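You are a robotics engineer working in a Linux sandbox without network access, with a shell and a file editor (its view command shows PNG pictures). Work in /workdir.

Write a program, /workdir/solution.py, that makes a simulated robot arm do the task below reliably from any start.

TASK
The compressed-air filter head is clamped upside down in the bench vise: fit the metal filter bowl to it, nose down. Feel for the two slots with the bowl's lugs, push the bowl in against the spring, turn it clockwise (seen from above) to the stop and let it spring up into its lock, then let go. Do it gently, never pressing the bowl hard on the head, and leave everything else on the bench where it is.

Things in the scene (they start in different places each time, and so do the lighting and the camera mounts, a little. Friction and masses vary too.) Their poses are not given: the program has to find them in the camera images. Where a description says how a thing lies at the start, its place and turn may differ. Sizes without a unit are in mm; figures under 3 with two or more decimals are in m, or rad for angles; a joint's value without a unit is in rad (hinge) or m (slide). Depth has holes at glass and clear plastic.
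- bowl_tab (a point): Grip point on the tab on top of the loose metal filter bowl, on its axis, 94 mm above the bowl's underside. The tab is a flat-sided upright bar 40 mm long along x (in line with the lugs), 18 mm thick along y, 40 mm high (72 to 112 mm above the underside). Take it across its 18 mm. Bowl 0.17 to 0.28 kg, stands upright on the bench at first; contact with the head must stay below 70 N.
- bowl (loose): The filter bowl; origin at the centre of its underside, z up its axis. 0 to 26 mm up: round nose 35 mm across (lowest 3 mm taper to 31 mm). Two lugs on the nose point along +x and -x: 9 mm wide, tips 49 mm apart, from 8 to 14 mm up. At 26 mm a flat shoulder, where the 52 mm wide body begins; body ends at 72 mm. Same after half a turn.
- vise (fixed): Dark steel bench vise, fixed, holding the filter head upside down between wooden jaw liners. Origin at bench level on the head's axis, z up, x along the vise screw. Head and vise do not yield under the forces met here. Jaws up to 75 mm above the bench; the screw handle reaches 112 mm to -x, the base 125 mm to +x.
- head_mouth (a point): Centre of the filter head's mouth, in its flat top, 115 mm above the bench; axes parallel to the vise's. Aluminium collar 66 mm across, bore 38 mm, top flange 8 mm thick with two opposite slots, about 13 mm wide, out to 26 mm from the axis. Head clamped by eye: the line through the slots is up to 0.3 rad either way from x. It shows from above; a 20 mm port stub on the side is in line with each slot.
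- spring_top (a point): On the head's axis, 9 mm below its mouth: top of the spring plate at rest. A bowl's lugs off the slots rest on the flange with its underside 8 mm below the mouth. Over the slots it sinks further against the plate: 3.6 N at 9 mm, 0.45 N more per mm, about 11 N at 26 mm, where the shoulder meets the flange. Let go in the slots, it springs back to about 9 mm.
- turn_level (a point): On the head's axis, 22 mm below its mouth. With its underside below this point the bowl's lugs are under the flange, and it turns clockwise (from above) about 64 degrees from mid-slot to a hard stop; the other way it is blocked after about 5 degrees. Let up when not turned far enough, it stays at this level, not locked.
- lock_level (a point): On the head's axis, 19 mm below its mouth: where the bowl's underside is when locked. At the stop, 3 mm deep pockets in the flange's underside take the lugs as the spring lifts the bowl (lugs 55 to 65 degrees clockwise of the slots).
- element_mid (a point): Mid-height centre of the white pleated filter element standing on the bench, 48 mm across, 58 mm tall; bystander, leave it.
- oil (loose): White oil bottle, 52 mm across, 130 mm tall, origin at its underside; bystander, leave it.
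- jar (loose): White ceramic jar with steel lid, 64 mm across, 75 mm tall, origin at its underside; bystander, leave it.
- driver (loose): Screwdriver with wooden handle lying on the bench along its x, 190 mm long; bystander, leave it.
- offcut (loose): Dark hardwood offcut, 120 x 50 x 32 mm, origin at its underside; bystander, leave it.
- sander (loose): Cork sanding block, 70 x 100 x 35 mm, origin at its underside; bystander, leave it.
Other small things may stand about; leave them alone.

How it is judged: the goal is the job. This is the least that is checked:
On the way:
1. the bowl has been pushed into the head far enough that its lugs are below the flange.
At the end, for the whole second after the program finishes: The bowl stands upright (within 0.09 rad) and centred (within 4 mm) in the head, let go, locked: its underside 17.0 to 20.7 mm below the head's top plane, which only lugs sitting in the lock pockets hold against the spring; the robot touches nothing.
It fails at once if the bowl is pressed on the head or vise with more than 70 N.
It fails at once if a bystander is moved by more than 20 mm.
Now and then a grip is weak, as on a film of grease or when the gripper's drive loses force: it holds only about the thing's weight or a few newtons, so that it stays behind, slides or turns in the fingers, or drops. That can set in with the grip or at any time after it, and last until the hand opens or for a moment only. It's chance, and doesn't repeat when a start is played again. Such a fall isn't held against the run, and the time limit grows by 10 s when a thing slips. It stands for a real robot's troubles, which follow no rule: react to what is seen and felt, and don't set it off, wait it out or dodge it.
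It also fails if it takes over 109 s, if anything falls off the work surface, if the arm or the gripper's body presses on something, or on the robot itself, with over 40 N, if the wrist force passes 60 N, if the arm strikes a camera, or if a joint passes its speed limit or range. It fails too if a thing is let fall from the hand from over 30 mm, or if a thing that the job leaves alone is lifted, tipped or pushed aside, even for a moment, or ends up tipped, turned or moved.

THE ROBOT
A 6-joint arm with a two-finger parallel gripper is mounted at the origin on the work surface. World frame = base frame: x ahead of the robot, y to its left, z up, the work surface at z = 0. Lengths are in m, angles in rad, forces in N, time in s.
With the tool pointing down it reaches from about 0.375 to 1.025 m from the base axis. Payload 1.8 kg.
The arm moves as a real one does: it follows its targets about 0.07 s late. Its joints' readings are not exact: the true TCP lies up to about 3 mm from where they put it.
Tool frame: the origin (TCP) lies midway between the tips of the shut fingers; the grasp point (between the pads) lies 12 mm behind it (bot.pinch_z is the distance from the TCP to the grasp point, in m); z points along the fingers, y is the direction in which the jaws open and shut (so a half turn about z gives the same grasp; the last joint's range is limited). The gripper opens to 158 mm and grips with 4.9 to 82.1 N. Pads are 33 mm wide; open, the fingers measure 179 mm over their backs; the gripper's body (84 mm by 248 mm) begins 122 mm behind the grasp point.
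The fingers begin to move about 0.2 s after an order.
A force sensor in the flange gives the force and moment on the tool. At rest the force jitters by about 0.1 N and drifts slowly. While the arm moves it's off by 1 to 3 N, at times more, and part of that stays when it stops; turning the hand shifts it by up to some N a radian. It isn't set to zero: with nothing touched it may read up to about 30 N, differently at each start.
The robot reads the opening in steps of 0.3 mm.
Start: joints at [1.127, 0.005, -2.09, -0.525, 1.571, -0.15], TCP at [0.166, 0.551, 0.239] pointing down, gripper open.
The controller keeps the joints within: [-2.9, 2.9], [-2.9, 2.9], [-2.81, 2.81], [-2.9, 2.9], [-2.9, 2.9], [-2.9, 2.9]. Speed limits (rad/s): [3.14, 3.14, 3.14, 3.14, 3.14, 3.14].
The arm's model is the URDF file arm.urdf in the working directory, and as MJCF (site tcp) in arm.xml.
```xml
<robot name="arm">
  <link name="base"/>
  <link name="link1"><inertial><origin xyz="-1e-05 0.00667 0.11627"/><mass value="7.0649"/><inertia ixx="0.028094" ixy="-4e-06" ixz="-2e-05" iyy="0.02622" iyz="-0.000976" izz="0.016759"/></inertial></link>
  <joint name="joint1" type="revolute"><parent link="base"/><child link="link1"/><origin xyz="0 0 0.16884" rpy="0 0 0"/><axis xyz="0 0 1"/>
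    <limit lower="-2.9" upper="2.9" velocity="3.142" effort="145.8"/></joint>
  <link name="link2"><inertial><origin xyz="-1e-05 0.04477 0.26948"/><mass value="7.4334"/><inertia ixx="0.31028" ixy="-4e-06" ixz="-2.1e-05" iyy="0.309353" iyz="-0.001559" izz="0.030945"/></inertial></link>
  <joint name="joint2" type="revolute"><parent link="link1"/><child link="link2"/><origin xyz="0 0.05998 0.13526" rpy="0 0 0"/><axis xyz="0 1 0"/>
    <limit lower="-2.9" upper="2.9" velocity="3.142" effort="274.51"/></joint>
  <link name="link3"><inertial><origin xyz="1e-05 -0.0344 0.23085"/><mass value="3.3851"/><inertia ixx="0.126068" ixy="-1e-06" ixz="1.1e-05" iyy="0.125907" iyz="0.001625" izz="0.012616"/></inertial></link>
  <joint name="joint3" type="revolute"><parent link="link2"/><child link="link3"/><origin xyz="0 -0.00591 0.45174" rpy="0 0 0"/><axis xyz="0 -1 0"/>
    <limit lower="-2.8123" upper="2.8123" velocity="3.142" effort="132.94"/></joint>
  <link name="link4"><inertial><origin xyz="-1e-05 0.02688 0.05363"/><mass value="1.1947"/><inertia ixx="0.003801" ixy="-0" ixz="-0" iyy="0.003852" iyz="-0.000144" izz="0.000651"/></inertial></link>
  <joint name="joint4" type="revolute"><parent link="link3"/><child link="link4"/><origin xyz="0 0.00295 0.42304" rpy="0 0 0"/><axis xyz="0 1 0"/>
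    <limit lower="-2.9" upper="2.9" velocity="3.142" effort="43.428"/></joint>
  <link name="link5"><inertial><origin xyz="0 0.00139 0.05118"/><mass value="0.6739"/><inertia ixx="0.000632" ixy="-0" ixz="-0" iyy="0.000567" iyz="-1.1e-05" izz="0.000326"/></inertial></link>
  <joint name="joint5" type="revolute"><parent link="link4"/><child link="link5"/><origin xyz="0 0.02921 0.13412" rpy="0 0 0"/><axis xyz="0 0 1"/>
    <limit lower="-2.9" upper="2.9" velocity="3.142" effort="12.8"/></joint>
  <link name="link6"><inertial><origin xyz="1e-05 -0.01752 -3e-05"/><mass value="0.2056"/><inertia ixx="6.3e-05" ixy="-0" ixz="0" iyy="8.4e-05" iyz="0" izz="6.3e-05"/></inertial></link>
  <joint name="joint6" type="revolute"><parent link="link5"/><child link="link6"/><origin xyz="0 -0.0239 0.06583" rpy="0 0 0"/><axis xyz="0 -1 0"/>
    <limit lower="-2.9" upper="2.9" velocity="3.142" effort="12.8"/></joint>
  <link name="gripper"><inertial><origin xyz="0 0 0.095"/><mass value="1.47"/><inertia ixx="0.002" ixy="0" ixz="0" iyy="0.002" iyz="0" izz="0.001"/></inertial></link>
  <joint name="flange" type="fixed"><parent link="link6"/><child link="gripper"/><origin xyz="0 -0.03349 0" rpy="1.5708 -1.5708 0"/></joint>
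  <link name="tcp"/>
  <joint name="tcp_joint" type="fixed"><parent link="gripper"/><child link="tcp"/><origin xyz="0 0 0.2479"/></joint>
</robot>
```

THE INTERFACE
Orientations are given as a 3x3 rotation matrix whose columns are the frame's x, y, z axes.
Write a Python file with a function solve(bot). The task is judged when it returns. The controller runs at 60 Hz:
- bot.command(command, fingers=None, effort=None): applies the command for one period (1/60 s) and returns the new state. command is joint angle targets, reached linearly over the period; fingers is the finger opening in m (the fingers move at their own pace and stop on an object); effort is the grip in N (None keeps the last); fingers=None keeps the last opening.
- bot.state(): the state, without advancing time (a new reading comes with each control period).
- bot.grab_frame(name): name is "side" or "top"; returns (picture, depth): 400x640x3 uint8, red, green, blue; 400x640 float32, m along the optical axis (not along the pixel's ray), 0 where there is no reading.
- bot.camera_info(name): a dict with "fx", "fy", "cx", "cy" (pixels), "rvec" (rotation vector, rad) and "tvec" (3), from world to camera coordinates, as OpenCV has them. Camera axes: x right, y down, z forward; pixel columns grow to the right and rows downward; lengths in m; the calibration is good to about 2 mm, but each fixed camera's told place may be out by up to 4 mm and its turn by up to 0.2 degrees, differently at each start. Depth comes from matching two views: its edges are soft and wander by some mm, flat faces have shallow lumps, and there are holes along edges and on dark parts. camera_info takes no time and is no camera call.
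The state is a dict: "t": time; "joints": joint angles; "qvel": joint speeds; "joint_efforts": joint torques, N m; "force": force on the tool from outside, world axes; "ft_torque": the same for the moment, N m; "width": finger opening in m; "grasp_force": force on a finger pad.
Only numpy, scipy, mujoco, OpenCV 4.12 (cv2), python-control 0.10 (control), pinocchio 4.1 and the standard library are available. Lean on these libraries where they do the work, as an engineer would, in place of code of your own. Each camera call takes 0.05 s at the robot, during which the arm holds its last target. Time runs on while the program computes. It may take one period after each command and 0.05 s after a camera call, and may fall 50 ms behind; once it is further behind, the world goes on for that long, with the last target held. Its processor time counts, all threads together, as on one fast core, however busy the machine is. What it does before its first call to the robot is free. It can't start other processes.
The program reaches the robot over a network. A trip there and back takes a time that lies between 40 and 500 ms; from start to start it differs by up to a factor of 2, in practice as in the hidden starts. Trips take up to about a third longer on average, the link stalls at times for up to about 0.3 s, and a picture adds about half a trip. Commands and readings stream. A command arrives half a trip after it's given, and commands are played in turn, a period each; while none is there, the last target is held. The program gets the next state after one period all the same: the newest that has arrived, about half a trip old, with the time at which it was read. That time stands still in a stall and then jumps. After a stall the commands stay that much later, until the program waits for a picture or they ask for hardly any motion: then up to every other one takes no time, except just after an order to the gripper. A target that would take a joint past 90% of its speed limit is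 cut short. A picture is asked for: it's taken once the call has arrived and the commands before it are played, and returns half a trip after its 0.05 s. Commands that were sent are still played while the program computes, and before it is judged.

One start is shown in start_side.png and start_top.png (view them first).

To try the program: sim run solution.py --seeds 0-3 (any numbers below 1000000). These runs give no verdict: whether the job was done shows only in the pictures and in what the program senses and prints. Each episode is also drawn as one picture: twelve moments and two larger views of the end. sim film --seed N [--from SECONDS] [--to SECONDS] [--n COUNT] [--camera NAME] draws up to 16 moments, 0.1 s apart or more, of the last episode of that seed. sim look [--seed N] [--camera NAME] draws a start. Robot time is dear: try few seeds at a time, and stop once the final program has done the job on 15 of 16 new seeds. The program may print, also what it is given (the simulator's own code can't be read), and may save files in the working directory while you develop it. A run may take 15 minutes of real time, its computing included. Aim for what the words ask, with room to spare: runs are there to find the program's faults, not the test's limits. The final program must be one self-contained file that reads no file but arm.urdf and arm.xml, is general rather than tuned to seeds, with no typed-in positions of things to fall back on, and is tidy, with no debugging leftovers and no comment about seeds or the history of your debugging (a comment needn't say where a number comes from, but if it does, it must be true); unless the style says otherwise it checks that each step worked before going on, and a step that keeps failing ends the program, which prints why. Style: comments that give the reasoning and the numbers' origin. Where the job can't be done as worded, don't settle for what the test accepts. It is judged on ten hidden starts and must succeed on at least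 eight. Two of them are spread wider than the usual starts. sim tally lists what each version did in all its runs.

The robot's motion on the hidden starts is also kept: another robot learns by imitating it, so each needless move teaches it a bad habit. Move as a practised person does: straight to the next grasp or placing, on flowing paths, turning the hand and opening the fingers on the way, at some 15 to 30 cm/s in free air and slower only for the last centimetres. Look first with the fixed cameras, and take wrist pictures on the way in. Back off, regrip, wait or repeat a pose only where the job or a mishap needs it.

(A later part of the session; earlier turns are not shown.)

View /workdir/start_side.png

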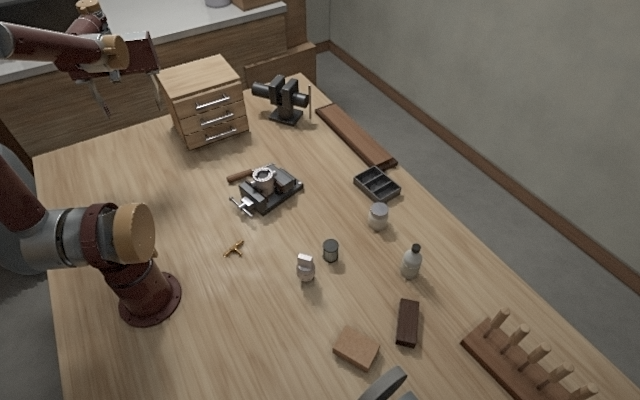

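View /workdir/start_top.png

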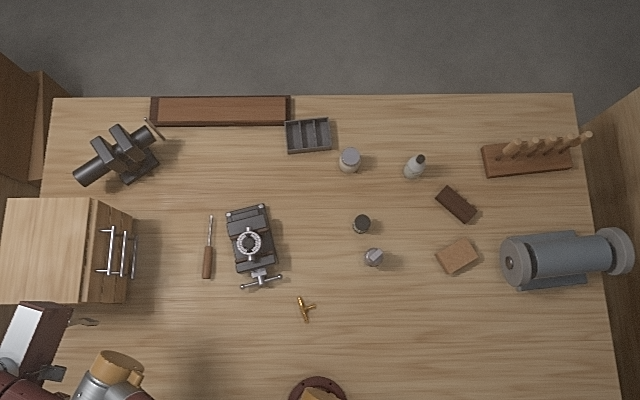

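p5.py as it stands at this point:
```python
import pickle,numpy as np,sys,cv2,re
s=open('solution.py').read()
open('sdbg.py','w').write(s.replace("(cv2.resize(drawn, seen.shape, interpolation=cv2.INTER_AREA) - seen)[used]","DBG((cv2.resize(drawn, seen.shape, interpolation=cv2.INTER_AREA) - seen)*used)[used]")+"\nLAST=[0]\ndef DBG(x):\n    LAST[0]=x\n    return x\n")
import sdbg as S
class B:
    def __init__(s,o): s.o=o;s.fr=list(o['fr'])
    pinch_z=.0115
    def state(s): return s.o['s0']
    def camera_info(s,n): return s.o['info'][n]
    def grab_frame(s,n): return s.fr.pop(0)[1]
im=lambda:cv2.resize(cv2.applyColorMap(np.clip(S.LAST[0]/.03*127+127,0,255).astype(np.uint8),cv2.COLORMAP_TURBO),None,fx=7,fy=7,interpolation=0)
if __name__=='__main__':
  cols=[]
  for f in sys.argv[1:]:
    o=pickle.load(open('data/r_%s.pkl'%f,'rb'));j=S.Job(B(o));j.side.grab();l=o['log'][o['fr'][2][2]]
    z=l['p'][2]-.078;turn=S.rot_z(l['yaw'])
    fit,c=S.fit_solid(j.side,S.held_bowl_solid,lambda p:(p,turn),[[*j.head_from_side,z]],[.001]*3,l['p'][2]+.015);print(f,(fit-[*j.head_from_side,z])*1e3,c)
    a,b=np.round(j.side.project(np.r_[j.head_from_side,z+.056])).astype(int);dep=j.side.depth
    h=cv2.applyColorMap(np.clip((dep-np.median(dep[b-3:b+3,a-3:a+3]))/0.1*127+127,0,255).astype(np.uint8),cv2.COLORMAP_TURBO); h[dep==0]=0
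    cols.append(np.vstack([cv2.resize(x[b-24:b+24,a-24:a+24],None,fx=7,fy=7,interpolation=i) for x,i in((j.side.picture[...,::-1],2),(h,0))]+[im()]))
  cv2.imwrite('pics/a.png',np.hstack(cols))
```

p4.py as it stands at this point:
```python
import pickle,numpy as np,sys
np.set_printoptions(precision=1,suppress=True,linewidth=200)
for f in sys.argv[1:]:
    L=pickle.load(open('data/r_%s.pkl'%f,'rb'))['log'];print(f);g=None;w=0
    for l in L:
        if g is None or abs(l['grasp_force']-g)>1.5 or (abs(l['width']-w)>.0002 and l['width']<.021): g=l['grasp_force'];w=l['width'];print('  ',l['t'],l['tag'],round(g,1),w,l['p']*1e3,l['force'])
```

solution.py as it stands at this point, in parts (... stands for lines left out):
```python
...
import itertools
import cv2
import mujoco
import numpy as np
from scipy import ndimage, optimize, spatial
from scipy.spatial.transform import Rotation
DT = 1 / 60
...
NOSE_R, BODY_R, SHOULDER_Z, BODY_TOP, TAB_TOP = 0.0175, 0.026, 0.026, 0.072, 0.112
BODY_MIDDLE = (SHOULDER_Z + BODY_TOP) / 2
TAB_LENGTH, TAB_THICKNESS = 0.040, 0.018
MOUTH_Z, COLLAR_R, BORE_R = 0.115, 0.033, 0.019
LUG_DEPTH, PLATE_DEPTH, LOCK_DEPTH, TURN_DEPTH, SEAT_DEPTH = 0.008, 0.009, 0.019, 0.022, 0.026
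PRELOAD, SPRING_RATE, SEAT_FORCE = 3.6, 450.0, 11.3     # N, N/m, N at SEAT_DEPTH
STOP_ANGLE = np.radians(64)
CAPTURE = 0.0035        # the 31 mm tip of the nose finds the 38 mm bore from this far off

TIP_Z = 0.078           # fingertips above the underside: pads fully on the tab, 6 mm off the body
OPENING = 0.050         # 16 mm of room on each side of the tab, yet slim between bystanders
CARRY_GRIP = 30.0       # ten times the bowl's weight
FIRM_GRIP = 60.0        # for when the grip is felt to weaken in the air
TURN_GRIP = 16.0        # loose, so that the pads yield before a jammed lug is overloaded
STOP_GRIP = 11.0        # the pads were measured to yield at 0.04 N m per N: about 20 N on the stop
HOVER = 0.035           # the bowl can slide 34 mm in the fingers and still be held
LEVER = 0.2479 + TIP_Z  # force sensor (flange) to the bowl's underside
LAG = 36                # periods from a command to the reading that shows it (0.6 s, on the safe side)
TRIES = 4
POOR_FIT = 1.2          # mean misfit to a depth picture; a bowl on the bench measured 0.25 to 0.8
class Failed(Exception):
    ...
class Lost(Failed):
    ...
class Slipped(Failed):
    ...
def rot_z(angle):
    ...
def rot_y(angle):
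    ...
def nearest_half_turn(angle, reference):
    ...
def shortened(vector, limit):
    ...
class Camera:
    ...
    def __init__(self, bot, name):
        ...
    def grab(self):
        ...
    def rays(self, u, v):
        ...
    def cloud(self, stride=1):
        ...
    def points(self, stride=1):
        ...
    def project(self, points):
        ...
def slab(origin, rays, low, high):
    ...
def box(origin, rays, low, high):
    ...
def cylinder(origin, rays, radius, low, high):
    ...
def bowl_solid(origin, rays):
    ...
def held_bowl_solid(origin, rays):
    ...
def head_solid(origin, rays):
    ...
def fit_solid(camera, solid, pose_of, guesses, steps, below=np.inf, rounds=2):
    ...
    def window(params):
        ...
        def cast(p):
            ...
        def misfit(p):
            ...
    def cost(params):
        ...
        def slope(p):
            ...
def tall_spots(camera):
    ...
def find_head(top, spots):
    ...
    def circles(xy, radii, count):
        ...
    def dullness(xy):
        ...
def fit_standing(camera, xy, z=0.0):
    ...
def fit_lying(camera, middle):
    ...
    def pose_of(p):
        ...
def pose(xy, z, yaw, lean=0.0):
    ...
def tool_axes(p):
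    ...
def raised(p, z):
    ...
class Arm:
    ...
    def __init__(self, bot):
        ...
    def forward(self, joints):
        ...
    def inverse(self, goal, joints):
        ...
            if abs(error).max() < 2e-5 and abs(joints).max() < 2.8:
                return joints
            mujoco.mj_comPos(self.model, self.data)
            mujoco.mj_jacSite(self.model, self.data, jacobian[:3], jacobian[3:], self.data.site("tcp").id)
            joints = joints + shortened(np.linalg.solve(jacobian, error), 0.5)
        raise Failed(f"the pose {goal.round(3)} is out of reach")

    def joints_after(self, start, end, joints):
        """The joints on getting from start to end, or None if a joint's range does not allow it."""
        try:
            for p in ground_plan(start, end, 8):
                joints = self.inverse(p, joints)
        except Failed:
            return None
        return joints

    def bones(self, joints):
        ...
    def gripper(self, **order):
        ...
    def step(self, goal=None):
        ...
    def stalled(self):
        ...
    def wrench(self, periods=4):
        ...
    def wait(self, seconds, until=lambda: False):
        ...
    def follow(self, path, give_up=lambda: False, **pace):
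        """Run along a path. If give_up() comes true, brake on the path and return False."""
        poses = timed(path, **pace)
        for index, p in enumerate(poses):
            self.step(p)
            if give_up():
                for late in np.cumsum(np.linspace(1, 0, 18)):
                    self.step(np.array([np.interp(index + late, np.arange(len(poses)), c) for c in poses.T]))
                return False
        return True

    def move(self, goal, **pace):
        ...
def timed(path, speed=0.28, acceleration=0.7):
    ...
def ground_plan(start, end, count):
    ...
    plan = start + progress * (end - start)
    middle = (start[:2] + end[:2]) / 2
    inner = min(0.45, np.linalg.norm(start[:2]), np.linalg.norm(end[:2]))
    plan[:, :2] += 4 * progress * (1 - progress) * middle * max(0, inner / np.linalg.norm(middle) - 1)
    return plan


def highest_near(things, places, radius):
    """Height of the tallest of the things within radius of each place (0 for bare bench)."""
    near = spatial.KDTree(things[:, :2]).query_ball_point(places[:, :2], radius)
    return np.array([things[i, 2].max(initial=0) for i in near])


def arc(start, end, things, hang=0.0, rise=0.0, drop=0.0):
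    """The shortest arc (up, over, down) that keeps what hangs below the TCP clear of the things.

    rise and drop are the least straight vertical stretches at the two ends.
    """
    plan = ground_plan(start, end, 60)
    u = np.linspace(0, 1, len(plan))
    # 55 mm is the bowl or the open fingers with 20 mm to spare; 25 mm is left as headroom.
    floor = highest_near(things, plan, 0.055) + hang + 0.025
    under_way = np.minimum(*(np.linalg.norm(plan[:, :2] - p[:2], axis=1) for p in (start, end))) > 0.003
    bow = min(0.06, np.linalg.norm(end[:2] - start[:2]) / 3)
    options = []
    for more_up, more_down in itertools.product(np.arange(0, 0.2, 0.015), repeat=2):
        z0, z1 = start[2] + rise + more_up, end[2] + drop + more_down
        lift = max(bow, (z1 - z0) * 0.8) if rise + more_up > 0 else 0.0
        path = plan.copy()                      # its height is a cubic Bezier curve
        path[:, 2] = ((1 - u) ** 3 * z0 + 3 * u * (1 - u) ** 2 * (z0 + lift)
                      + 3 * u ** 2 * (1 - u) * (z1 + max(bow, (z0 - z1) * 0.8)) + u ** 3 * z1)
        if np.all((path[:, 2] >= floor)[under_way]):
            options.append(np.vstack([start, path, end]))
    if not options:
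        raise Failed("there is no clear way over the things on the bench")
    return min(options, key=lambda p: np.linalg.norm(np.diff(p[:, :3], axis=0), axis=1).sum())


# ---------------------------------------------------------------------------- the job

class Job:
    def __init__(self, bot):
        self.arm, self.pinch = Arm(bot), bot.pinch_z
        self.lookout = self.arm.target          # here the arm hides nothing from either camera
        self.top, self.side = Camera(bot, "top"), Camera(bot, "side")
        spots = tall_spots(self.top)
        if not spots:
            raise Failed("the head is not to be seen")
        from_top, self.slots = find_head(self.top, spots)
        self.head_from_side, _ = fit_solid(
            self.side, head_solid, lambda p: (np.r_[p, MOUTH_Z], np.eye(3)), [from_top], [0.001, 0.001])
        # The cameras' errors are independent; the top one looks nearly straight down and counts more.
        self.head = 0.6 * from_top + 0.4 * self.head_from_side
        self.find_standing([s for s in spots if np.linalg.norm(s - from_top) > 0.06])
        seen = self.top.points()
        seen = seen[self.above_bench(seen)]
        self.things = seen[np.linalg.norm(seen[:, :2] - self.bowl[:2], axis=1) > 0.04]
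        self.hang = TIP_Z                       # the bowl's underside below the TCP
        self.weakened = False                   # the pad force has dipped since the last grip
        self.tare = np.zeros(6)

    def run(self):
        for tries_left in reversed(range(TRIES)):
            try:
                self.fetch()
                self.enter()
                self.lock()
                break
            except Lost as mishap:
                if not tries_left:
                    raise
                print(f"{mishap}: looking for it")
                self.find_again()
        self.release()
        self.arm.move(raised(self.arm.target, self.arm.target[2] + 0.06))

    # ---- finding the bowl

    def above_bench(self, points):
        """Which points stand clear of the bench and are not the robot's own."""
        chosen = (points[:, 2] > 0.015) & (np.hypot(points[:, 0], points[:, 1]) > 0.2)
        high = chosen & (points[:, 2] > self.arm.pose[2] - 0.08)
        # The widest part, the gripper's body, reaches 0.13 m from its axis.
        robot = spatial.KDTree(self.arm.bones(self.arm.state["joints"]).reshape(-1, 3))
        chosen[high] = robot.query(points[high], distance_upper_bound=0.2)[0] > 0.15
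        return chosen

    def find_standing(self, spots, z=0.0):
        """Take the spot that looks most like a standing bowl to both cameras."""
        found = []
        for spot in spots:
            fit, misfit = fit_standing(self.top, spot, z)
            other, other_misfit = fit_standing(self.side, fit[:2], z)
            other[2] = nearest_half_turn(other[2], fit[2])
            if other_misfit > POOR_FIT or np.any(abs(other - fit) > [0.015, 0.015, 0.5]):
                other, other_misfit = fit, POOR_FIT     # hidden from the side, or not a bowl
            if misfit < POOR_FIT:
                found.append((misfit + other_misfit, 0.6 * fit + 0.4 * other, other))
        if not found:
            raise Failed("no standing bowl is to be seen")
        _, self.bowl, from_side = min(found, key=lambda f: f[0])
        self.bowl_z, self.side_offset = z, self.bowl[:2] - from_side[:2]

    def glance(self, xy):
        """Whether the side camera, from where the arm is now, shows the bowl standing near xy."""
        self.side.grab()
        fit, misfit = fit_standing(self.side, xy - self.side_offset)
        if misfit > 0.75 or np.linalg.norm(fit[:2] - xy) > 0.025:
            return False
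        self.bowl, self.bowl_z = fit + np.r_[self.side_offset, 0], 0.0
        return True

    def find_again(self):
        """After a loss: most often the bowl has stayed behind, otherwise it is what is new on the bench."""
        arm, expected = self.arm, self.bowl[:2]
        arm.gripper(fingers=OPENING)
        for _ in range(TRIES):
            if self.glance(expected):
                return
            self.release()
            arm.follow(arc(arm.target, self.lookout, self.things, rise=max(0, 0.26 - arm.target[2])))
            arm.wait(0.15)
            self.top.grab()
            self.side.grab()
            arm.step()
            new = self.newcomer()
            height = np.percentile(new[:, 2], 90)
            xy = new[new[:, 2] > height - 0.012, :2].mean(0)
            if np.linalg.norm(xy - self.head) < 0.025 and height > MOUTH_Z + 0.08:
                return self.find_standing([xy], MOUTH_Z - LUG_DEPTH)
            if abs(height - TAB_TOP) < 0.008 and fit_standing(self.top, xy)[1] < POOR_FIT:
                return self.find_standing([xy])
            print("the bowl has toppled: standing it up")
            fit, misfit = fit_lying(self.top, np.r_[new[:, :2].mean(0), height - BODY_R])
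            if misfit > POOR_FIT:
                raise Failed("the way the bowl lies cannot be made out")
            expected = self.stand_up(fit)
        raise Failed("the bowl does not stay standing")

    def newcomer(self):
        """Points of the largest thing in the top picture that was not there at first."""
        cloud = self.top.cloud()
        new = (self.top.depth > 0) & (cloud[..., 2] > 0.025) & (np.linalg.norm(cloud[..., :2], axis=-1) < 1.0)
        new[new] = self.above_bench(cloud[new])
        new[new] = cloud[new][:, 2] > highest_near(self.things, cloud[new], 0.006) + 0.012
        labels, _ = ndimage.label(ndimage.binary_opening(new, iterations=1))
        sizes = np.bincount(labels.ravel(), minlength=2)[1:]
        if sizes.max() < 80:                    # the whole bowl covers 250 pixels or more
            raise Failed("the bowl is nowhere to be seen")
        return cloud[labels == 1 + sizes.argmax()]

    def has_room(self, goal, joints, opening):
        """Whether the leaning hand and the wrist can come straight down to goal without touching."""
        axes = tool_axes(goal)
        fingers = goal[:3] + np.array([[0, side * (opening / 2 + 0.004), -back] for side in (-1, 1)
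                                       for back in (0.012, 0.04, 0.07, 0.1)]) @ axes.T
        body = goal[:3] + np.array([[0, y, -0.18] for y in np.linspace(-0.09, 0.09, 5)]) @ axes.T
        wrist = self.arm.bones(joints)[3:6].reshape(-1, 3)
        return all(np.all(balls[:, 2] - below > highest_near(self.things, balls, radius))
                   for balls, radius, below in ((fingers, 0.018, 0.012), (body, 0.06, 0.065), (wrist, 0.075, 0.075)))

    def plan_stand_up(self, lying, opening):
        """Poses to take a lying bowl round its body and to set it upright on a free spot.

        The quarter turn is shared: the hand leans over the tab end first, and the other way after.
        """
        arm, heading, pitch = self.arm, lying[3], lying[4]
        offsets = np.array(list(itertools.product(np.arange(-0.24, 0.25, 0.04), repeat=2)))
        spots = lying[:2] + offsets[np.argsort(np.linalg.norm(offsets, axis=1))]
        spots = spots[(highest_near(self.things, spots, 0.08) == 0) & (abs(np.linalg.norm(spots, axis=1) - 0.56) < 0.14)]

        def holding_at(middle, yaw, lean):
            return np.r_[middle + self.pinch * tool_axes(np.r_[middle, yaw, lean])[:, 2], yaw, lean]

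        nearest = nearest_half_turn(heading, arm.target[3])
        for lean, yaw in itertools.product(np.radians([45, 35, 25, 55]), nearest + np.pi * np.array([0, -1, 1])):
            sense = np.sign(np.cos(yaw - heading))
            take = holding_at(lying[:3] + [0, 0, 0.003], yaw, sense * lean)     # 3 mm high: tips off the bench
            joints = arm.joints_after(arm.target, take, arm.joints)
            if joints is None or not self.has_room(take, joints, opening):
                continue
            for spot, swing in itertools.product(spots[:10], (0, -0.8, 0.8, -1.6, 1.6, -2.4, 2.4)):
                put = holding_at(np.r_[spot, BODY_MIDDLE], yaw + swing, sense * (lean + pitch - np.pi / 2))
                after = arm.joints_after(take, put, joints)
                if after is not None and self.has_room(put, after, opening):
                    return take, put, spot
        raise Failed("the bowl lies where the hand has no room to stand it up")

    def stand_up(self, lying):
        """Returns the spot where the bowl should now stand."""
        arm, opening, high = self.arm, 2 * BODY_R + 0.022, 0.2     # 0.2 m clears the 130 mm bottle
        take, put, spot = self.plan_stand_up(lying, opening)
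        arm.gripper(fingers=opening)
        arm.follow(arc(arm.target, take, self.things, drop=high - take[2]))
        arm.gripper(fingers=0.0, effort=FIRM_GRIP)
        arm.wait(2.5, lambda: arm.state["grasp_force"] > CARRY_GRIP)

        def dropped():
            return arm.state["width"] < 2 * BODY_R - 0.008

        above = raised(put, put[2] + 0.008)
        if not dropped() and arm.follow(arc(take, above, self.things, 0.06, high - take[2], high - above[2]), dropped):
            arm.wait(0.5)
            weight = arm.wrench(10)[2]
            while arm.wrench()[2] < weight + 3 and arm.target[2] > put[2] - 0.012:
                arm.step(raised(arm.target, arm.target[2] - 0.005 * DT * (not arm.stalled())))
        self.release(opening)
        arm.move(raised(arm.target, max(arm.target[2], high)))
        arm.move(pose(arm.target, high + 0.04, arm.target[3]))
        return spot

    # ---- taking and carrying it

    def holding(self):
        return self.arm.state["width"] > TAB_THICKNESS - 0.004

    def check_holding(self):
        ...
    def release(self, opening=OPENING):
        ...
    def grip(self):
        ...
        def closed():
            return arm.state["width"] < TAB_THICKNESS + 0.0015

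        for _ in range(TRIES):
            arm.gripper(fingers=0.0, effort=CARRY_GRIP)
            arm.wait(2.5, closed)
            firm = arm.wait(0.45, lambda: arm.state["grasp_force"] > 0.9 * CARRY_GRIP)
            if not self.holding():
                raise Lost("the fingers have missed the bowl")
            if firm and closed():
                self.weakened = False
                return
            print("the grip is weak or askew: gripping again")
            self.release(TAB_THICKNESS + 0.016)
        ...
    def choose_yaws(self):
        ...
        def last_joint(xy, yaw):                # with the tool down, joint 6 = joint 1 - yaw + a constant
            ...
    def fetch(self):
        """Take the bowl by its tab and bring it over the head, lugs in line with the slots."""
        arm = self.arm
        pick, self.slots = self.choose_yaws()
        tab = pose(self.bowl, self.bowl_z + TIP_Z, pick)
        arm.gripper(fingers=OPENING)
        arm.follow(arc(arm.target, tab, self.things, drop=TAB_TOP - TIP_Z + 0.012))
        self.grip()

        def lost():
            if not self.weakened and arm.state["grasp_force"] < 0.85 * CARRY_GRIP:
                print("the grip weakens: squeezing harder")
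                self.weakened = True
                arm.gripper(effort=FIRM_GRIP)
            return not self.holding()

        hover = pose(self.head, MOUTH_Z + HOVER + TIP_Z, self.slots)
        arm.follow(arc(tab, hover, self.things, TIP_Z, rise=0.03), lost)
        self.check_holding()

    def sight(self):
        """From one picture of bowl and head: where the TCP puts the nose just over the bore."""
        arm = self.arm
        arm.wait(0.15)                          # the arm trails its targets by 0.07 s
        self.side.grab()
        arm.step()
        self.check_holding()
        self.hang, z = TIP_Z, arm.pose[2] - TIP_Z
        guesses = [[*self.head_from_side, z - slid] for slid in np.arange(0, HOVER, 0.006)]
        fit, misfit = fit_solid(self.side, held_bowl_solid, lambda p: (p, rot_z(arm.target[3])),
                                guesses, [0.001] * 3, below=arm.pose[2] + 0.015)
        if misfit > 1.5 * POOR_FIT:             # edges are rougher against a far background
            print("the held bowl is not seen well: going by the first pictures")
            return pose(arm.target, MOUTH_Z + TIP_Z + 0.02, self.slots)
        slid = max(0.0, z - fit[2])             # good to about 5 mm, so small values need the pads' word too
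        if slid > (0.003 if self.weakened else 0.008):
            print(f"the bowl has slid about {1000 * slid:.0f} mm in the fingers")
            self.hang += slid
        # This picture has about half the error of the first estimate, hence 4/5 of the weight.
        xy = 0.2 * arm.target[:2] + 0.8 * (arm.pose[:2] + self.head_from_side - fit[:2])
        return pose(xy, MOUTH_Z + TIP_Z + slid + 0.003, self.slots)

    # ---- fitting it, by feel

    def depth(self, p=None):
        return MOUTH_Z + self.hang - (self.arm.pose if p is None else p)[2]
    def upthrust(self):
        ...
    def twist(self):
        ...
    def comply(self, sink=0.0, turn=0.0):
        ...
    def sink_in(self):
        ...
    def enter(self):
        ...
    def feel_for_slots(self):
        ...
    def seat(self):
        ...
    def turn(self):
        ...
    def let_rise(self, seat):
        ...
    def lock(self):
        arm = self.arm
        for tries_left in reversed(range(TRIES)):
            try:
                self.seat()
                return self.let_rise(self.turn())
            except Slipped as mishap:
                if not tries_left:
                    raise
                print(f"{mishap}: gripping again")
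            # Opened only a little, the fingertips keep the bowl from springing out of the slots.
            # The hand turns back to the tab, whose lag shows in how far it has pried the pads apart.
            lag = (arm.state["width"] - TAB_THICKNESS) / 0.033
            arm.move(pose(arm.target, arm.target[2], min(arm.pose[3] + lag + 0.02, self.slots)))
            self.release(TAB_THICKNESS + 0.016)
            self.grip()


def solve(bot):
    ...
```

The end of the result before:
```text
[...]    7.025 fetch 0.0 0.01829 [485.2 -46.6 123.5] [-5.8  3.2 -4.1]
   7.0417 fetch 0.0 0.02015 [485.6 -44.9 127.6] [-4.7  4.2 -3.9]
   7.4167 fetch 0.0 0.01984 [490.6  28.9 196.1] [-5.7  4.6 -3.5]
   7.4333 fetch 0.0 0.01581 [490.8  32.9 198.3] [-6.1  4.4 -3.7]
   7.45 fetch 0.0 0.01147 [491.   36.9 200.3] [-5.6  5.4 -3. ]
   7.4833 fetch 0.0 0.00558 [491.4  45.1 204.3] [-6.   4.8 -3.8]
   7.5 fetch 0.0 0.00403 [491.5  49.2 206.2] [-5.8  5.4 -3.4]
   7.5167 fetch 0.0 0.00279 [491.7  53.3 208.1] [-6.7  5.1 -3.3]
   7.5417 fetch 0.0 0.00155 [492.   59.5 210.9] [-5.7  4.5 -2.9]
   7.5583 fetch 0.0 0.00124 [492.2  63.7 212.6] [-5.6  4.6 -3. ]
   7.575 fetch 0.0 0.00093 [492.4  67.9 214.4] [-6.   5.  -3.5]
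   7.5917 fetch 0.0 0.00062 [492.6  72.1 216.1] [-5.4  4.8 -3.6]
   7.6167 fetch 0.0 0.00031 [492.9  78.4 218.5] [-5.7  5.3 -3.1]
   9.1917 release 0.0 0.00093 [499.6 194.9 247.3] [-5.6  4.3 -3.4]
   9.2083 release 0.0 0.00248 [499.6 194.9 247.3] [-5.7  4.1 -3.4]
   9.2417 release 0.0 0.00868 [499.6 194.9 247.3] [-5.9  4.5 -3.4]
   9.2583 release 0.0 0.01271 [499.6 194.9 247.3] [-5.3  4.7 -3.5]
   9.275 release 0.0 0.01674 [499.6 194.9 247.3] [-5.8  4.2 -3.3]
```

```bash
cd /workdir; python3 - <<'E'
s=open('solution.py').read()
def R(a,b):
    global s
    assert a in s,a
    s=s.replace(a,b)
def between(a,b,new):
    global s
    i=s.index(a);j=s.index(b,i);s=s[:i]+new+s[j:]
between("def highest_near","def arc(",'''class Things:
    """What stands on the bench, as points seen from above."""

    def __init__(self, points):
        self.heights, self.tree = points[:, 2], spatial.KDTree(points[:, :2])

    def highest_near(self, places, radius):
        """Height of the tallest thing within radius of each place (0 for bare bench)."""
        near = self.tree.query_ball_point(places[:, :2], radius)
        return np.array([self.heights[i].max(initial=0) for i in near])


''')
R("highest_near(things, plan","things.highest_near(plan")
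R("highest_near(self.things, ","self.things.highest_near(")
R("self.things = seen[np.linalg.norm(seen[:, :2] - self.bowl[:2], axis=1) > 0.04]","self.things = Things(seen[np.linalg.norm(seen[:, :2] - self.bowl[:2], axis=1) > 0.04])")
between("    def joints_after","    def bones",'''    def joints_along(self, poses, joints):
        """The joints after passing through the poses, or None if the arm cannot do that safely."""
        for p in poses:
            try:
                joints = self.inverse(p, joints)
            except Failed:
                return None
            # Keep the wrist as far from the base's axis as it is at the arm's stated inner reach.
            if np.linalg.norm(self.bones(joints)[4:, :, :2], axis=-1).min() < 0.175:
                return None
        return joints

''')
R("np.linspace(1, 0, 18)","np.linspace(1, 0, 12)")
between("    def plan_stand_up","    # ---- taking and carrying",'''    def way_to(self, start, joints, goal):
        """The joints at goal, reached over the top with the hand open wide, or None if there is no room."""
        way = [*ground_plan(raised(start, HIGH), raised(goal, HIGH), 7), goal]
        joints = self.arm.joints_along(way, joints)
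        return joints if joints is not None and self.has_room(goal, joints) else None

    def body_grip(self, middle, yaw, lean):
        """The pose that has the pads on the body's middle."""
        return np.r_[middle + self.pinch * tool_axes(np.r_[middle, yaw, lean])[:, 2], yaw, lean]

    def takes(self, lying, leans, start, joints):
        """The ways to take a lying bowl round its body: (pose, joints, +1 or -1 for the tab's side)."""
        nearest = nearest_half_turn(lying[3], start[3])
        for lean, yaw in itertools.product(leans, nearest + np.pi * np.array([0, -1, 1])):
            sense = np.sign(np.cos(yaw - lying[3]))
            take = self.body_grip(lying[:3] + [0, 0, 0.003], yaw, sense * lean)     # tips clear of the bench
            after = self.way_to(start, joints, take)
            if after is not None:
                yield take, after, sense

    def free_spots(self, xy):
        """The nearest places with 9 cm of bare bench all round, well within reach."""
        spots = xy + np.array(list(itertools.product(np.arange(-0.4, 0.41, 0.04), repeat=2)))
        spots = spots[(abs(np.linalg.norm(spots, axis=1) - 0.58) < 0.15) & (spots[:, 0] > 0.3)]
        spots = spots[self.things.highest_near(spots, 0.09) == 0]
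        return spots[np.argsort(np.linalg.norm(spots - xy, axis=1))[:12]]

    def plan_stand_up(self, lying, start, joints):
        """Where to take a lying bowl and to put it down upright, or None.

        The quarter turn is shared: the hand leans over the tab end first, and the other way after.
        """
        for take, after, sense in self.takes(lying, np.radians([45, 32]), start, joints):
            lean = take[4] + sense * (lying[4] - np.pi / 2)
            for spot, swing in itertools.product(self.free_spots(lying[:2])[:4], (0, -0.8, 0.8, -1.6, 1.6)):
                put = self.body_grip(np.r_[spot, BODY_MIDDLE], take[3] + swing, lean)
                if self.way_to(take, after, put) is not None:
                    return take, put, spot
        return None

    def plan_shift(self, lying):
        """Where to take a lying bowl from above and lay it down so that it can be stood up from there."""
        for take, after, sense in self.takes(lying, (0, 0.3, -0.3), self.arm.target, self.arm.joints):
            for spot, swing in itertools.product(self.free_spots(lying[:2]), (0, -0.8, 0.8, -1.6, 1.6, -2.4, 2.4)):
                put = self.body_grip(np.r_[spot, BODY_R + 0.003], take[3] + swing, take[4] + sense * lying[4])
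                laid = np.r_[spot, BODY_R, lying[3] + swing, 0]
                there = self.way_to(take, after, put)
                if there is not None and self.plan_stand_up(laid, put, there):
                    return take, put, spot
        raise Failed("the bowl lies where the hand has no room to stand it up")

    def carry_by_body(self, take, put):
        arm = self.arm
        arm.gripper(fingers=WIDE_OPENING)
        arm.follow(arc(arm.target, take, self.things, drop=HIGH - take[2]))
        arm.gripper(fingers=0.0, effort=FIRM_GRIP)
        arm.wait(2.5, lambda: arm.state["grasp_force"] > CARRY_GRIP)

        def dropped():
            return arm.state["width"] < 2 * BODY_R - 0.008

        above = raised(put, put[2] + 0.008)
        way = arc(take, above, self.things, hang=0.06, rise=HIGH - take[2], drop=HIGH - above[2])
        if not dropped() and arm.follow(way, dropped):
            arm.wait(LAG * DT)
            free = arm.wrench(10)[2]
            while arm.wrench()[2] < free + 3 and arm.target[2] > put[2] - 0.012:
                arm.step(raised(arm.target, arm.target[2] - 0.005 * DT * (not arm.stalled())))
        self.release(WIDE_OPENING)
        arm.move(raised(arm.target, max(arm.target[2], HIGH)))

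''')
R("def has_room(self, goal, joints, opening):","def has_room(self, goal, joints):")
R("side * (opening / 2 + 0.004)","side * (WIDE_OPENING / 2 + 0.004)")
R("CARRY_GRIP = 30.0 ","""WIDE_OPENING = 0.074    # 11 mm of room on each side of a lying bowl's body
HIGH = 0.2              # a bowl held by its body passes over the 130 mm bottle at this height
CARRY_GRIP = 30.0 """)
between("    def find_again","    def newcomer",'''    def find_again(self):
        """After a loss: most often the bowl has stayed behind, otherwise it is what is new on the bench."""
        arm, expected = self.arm, self.bowl[:2] if self.bowl_z == 0 else None
        self.release()
        for _ in range(TRIES + 1):
            if expected is not None and self.glance(expected):
                return
            arm.follow(arc(arm.target, self.lookout, self.things, rise=max(0, 0.25 - arm.target[2])))
            arm.wait(0.15)
            self.top.grab()
            self.side.grab()
            arm.step()
            new = self.newcomer()
            height = np.percentile(new[:, 2], 90)
            xy = new[new[:, 2] > height - 0.012, :2].mean(0)
            if np.linalg.norm(xy - self.head) < 0.025 and height > MOUTH_Z + 0.08:
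                return self.find_standing([xy], MOUTH_Z - LUG_DEPTH)
            lying, misfit = fit_lying(self.top, np.r_[new[:, :2].mean(0), height - BODY_R])
            if height > TAB_TOP - 0.008 and fit_standing(self.top, xy, height - TAB_TOP)[1] < misfit:
                return self.find_standing([xy], height - TAB_TOP if height > TAB_TOP + 0.008 else 0.0)
            if misfit > POOR_FIT:
                raise Failed("the way the bowl lies cannot be made out")
            direct = self.plan_stand_up(lying, arm.target, arm.joints)
            print("the bowl has toppled:", "standing it up" if direct else "moving it to where there is room")
            take, put, spot = direct or self.plan_shift(lying)
            self.carry_by_body(take, put)
            expected = spot if direct else None
        raise Failed("the bowl does not stay standing")

''')
R('''        arm.follow(arc(arm.target, tab, self.things, drop=TAB_TOP - TIP_Z + 0.012))
''','''        arm.follow(arc(arm.target, tab, self.things, drop=TAB_TOP - TIP_Z + 0.012))
        #X
''')
between("        #X","    def sight",'''        hover = pose(self.head, MOUTH_Z + HOVER + TIP_Z, self.slots)
        carry = arc(tab, hover, self.things, hang=TIP_Z, rise=0.03)

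        def trouble():
            """A grip that weakens at lift-off is taken again; in the air all one can do is squeeze."""
            if not self.weakened and arm.state["grasp_force"] < 0.85 * CARRY_GRIP:
                self.weakened = True
                if arm.target[2] < tab[2] + 0.012:
                    return True
                print("the grip weakens: squeezing harder")
                arm.gripper(effort=FIRM_GRIP)
            return not self.holding()

        for _ in range(TRIES):
            self.grip()
            if arm.follow(carry, trouble):
                return
            self.check_holding()
            print("the grip weakens at lift-off: setting the bowl down")
            arm.gripper(effort=TURN_GRIP)       # loose, so that a bowl that has slid can slide back
            arm.move(tab, acceleration=0.3)
            self.release(REGRIP_OPENING)
        raise Failed("the grip on the tab stays weak")

''')
R("self.release(TAB_THICKNESS + 0.016)","self.release(REGRIP_OPENING)")
R("WIDE_OPENING = 0.074 ","REGRIP_OPENING = 0.034  # free of the tab, with the fingertips still over the body\nWIDE_OPENING = 0.074 ")
open('solution.py','w').write(s)
E
cat > p7.py <<'E'
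from p5 import *
import time
np.set_printoptions(precision=2,suppress=True,linewidth=200)
rng=np.random.default_rng(0)
for f in (10948,11783,11784,6493,6499,4156):
    o=pickle.load(open('data/r_%s.pkl'%f,'rb'));j=S.Job(B(o));res=[]
    for k in range(25):
        xy=j.bowl[:2]+rng.random()*(j.head-j.bowl[:2])+rng.normal(0,.07,2);h=rng.uniform(-3.14,3.14)
        pts=xy+np.outer([-.035,0,.045],[np.cos(h),np.sin(h)])
        if j.things.highest_near(pts,.026).max()>0: continue
        ly=np.r_[xy,.026,h,0,0];t=time.time()
        try: r='D' if j.plan_stand_up(ly,j.arm.target,j.arm.joints) else j.plan_shift(ly) and 'S'
        except S.Failed: r='x(r%.2f,%d)'%(np.linalg.norm(xy),len(list(j.takes(ly,(0,.3,-.3),j.arm.target,j.arm.joints))))
        res.append(r+'%.1f'%(time.time()-t))
    print(f,*res)
q=j.arm.joints_along(S.ground_plan(j.arm.target,S.pose([.38,0],.1,0),8),j.arm.joints);print(q,j.arm.bones(q)[:,0])
E
python3 p7.py
```

```text
10948 S0.1 S0.1 D0.0 S0.0 D0.1 D0.0 D0.0 D0.0 x(r0.50,0)0.0 S0.1 D0.1
11783 D0.0 x(r0.50,0)0.0 S0.0 D0.0 S0.0 S0.1 S0.1 S0.0 D0.0
11784 S0.0 S0.0 S0.1 S0.0 D0.0 D0.0 D0.0 D0.0 D0.0 D0.0 D0.0 S0.1 D0.0 D0.0 S0.0
6493 S0.1 S0.0 S0.1 D0.0 D0.0 S0.1 D0.0 S0.1 S0.1 D0.0 D0.0 D0.0 D0.0 S0.1 S0.1 x(r0.50,0)0.0
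6499 x(r0.64,0)0.0 S0.3 D0.0 S0.2 D0.0 S0.0 D0.1 x(r0.61,0)0.0 D0.0 D0.0
4156 S0.1 x(r0.56,0)0.0 D0.0 x(r0.69,0)0.0 D0.0 D0.0 D0.1 D0.0 S0.0
None [[nan nan nan]
 [nan nan nan]
 [nan nan nan]
 [nan nan nan]
 [nan nan nan]
 [nan nan nan]
 [nan nan nan]
 [nan nan nan]]
```

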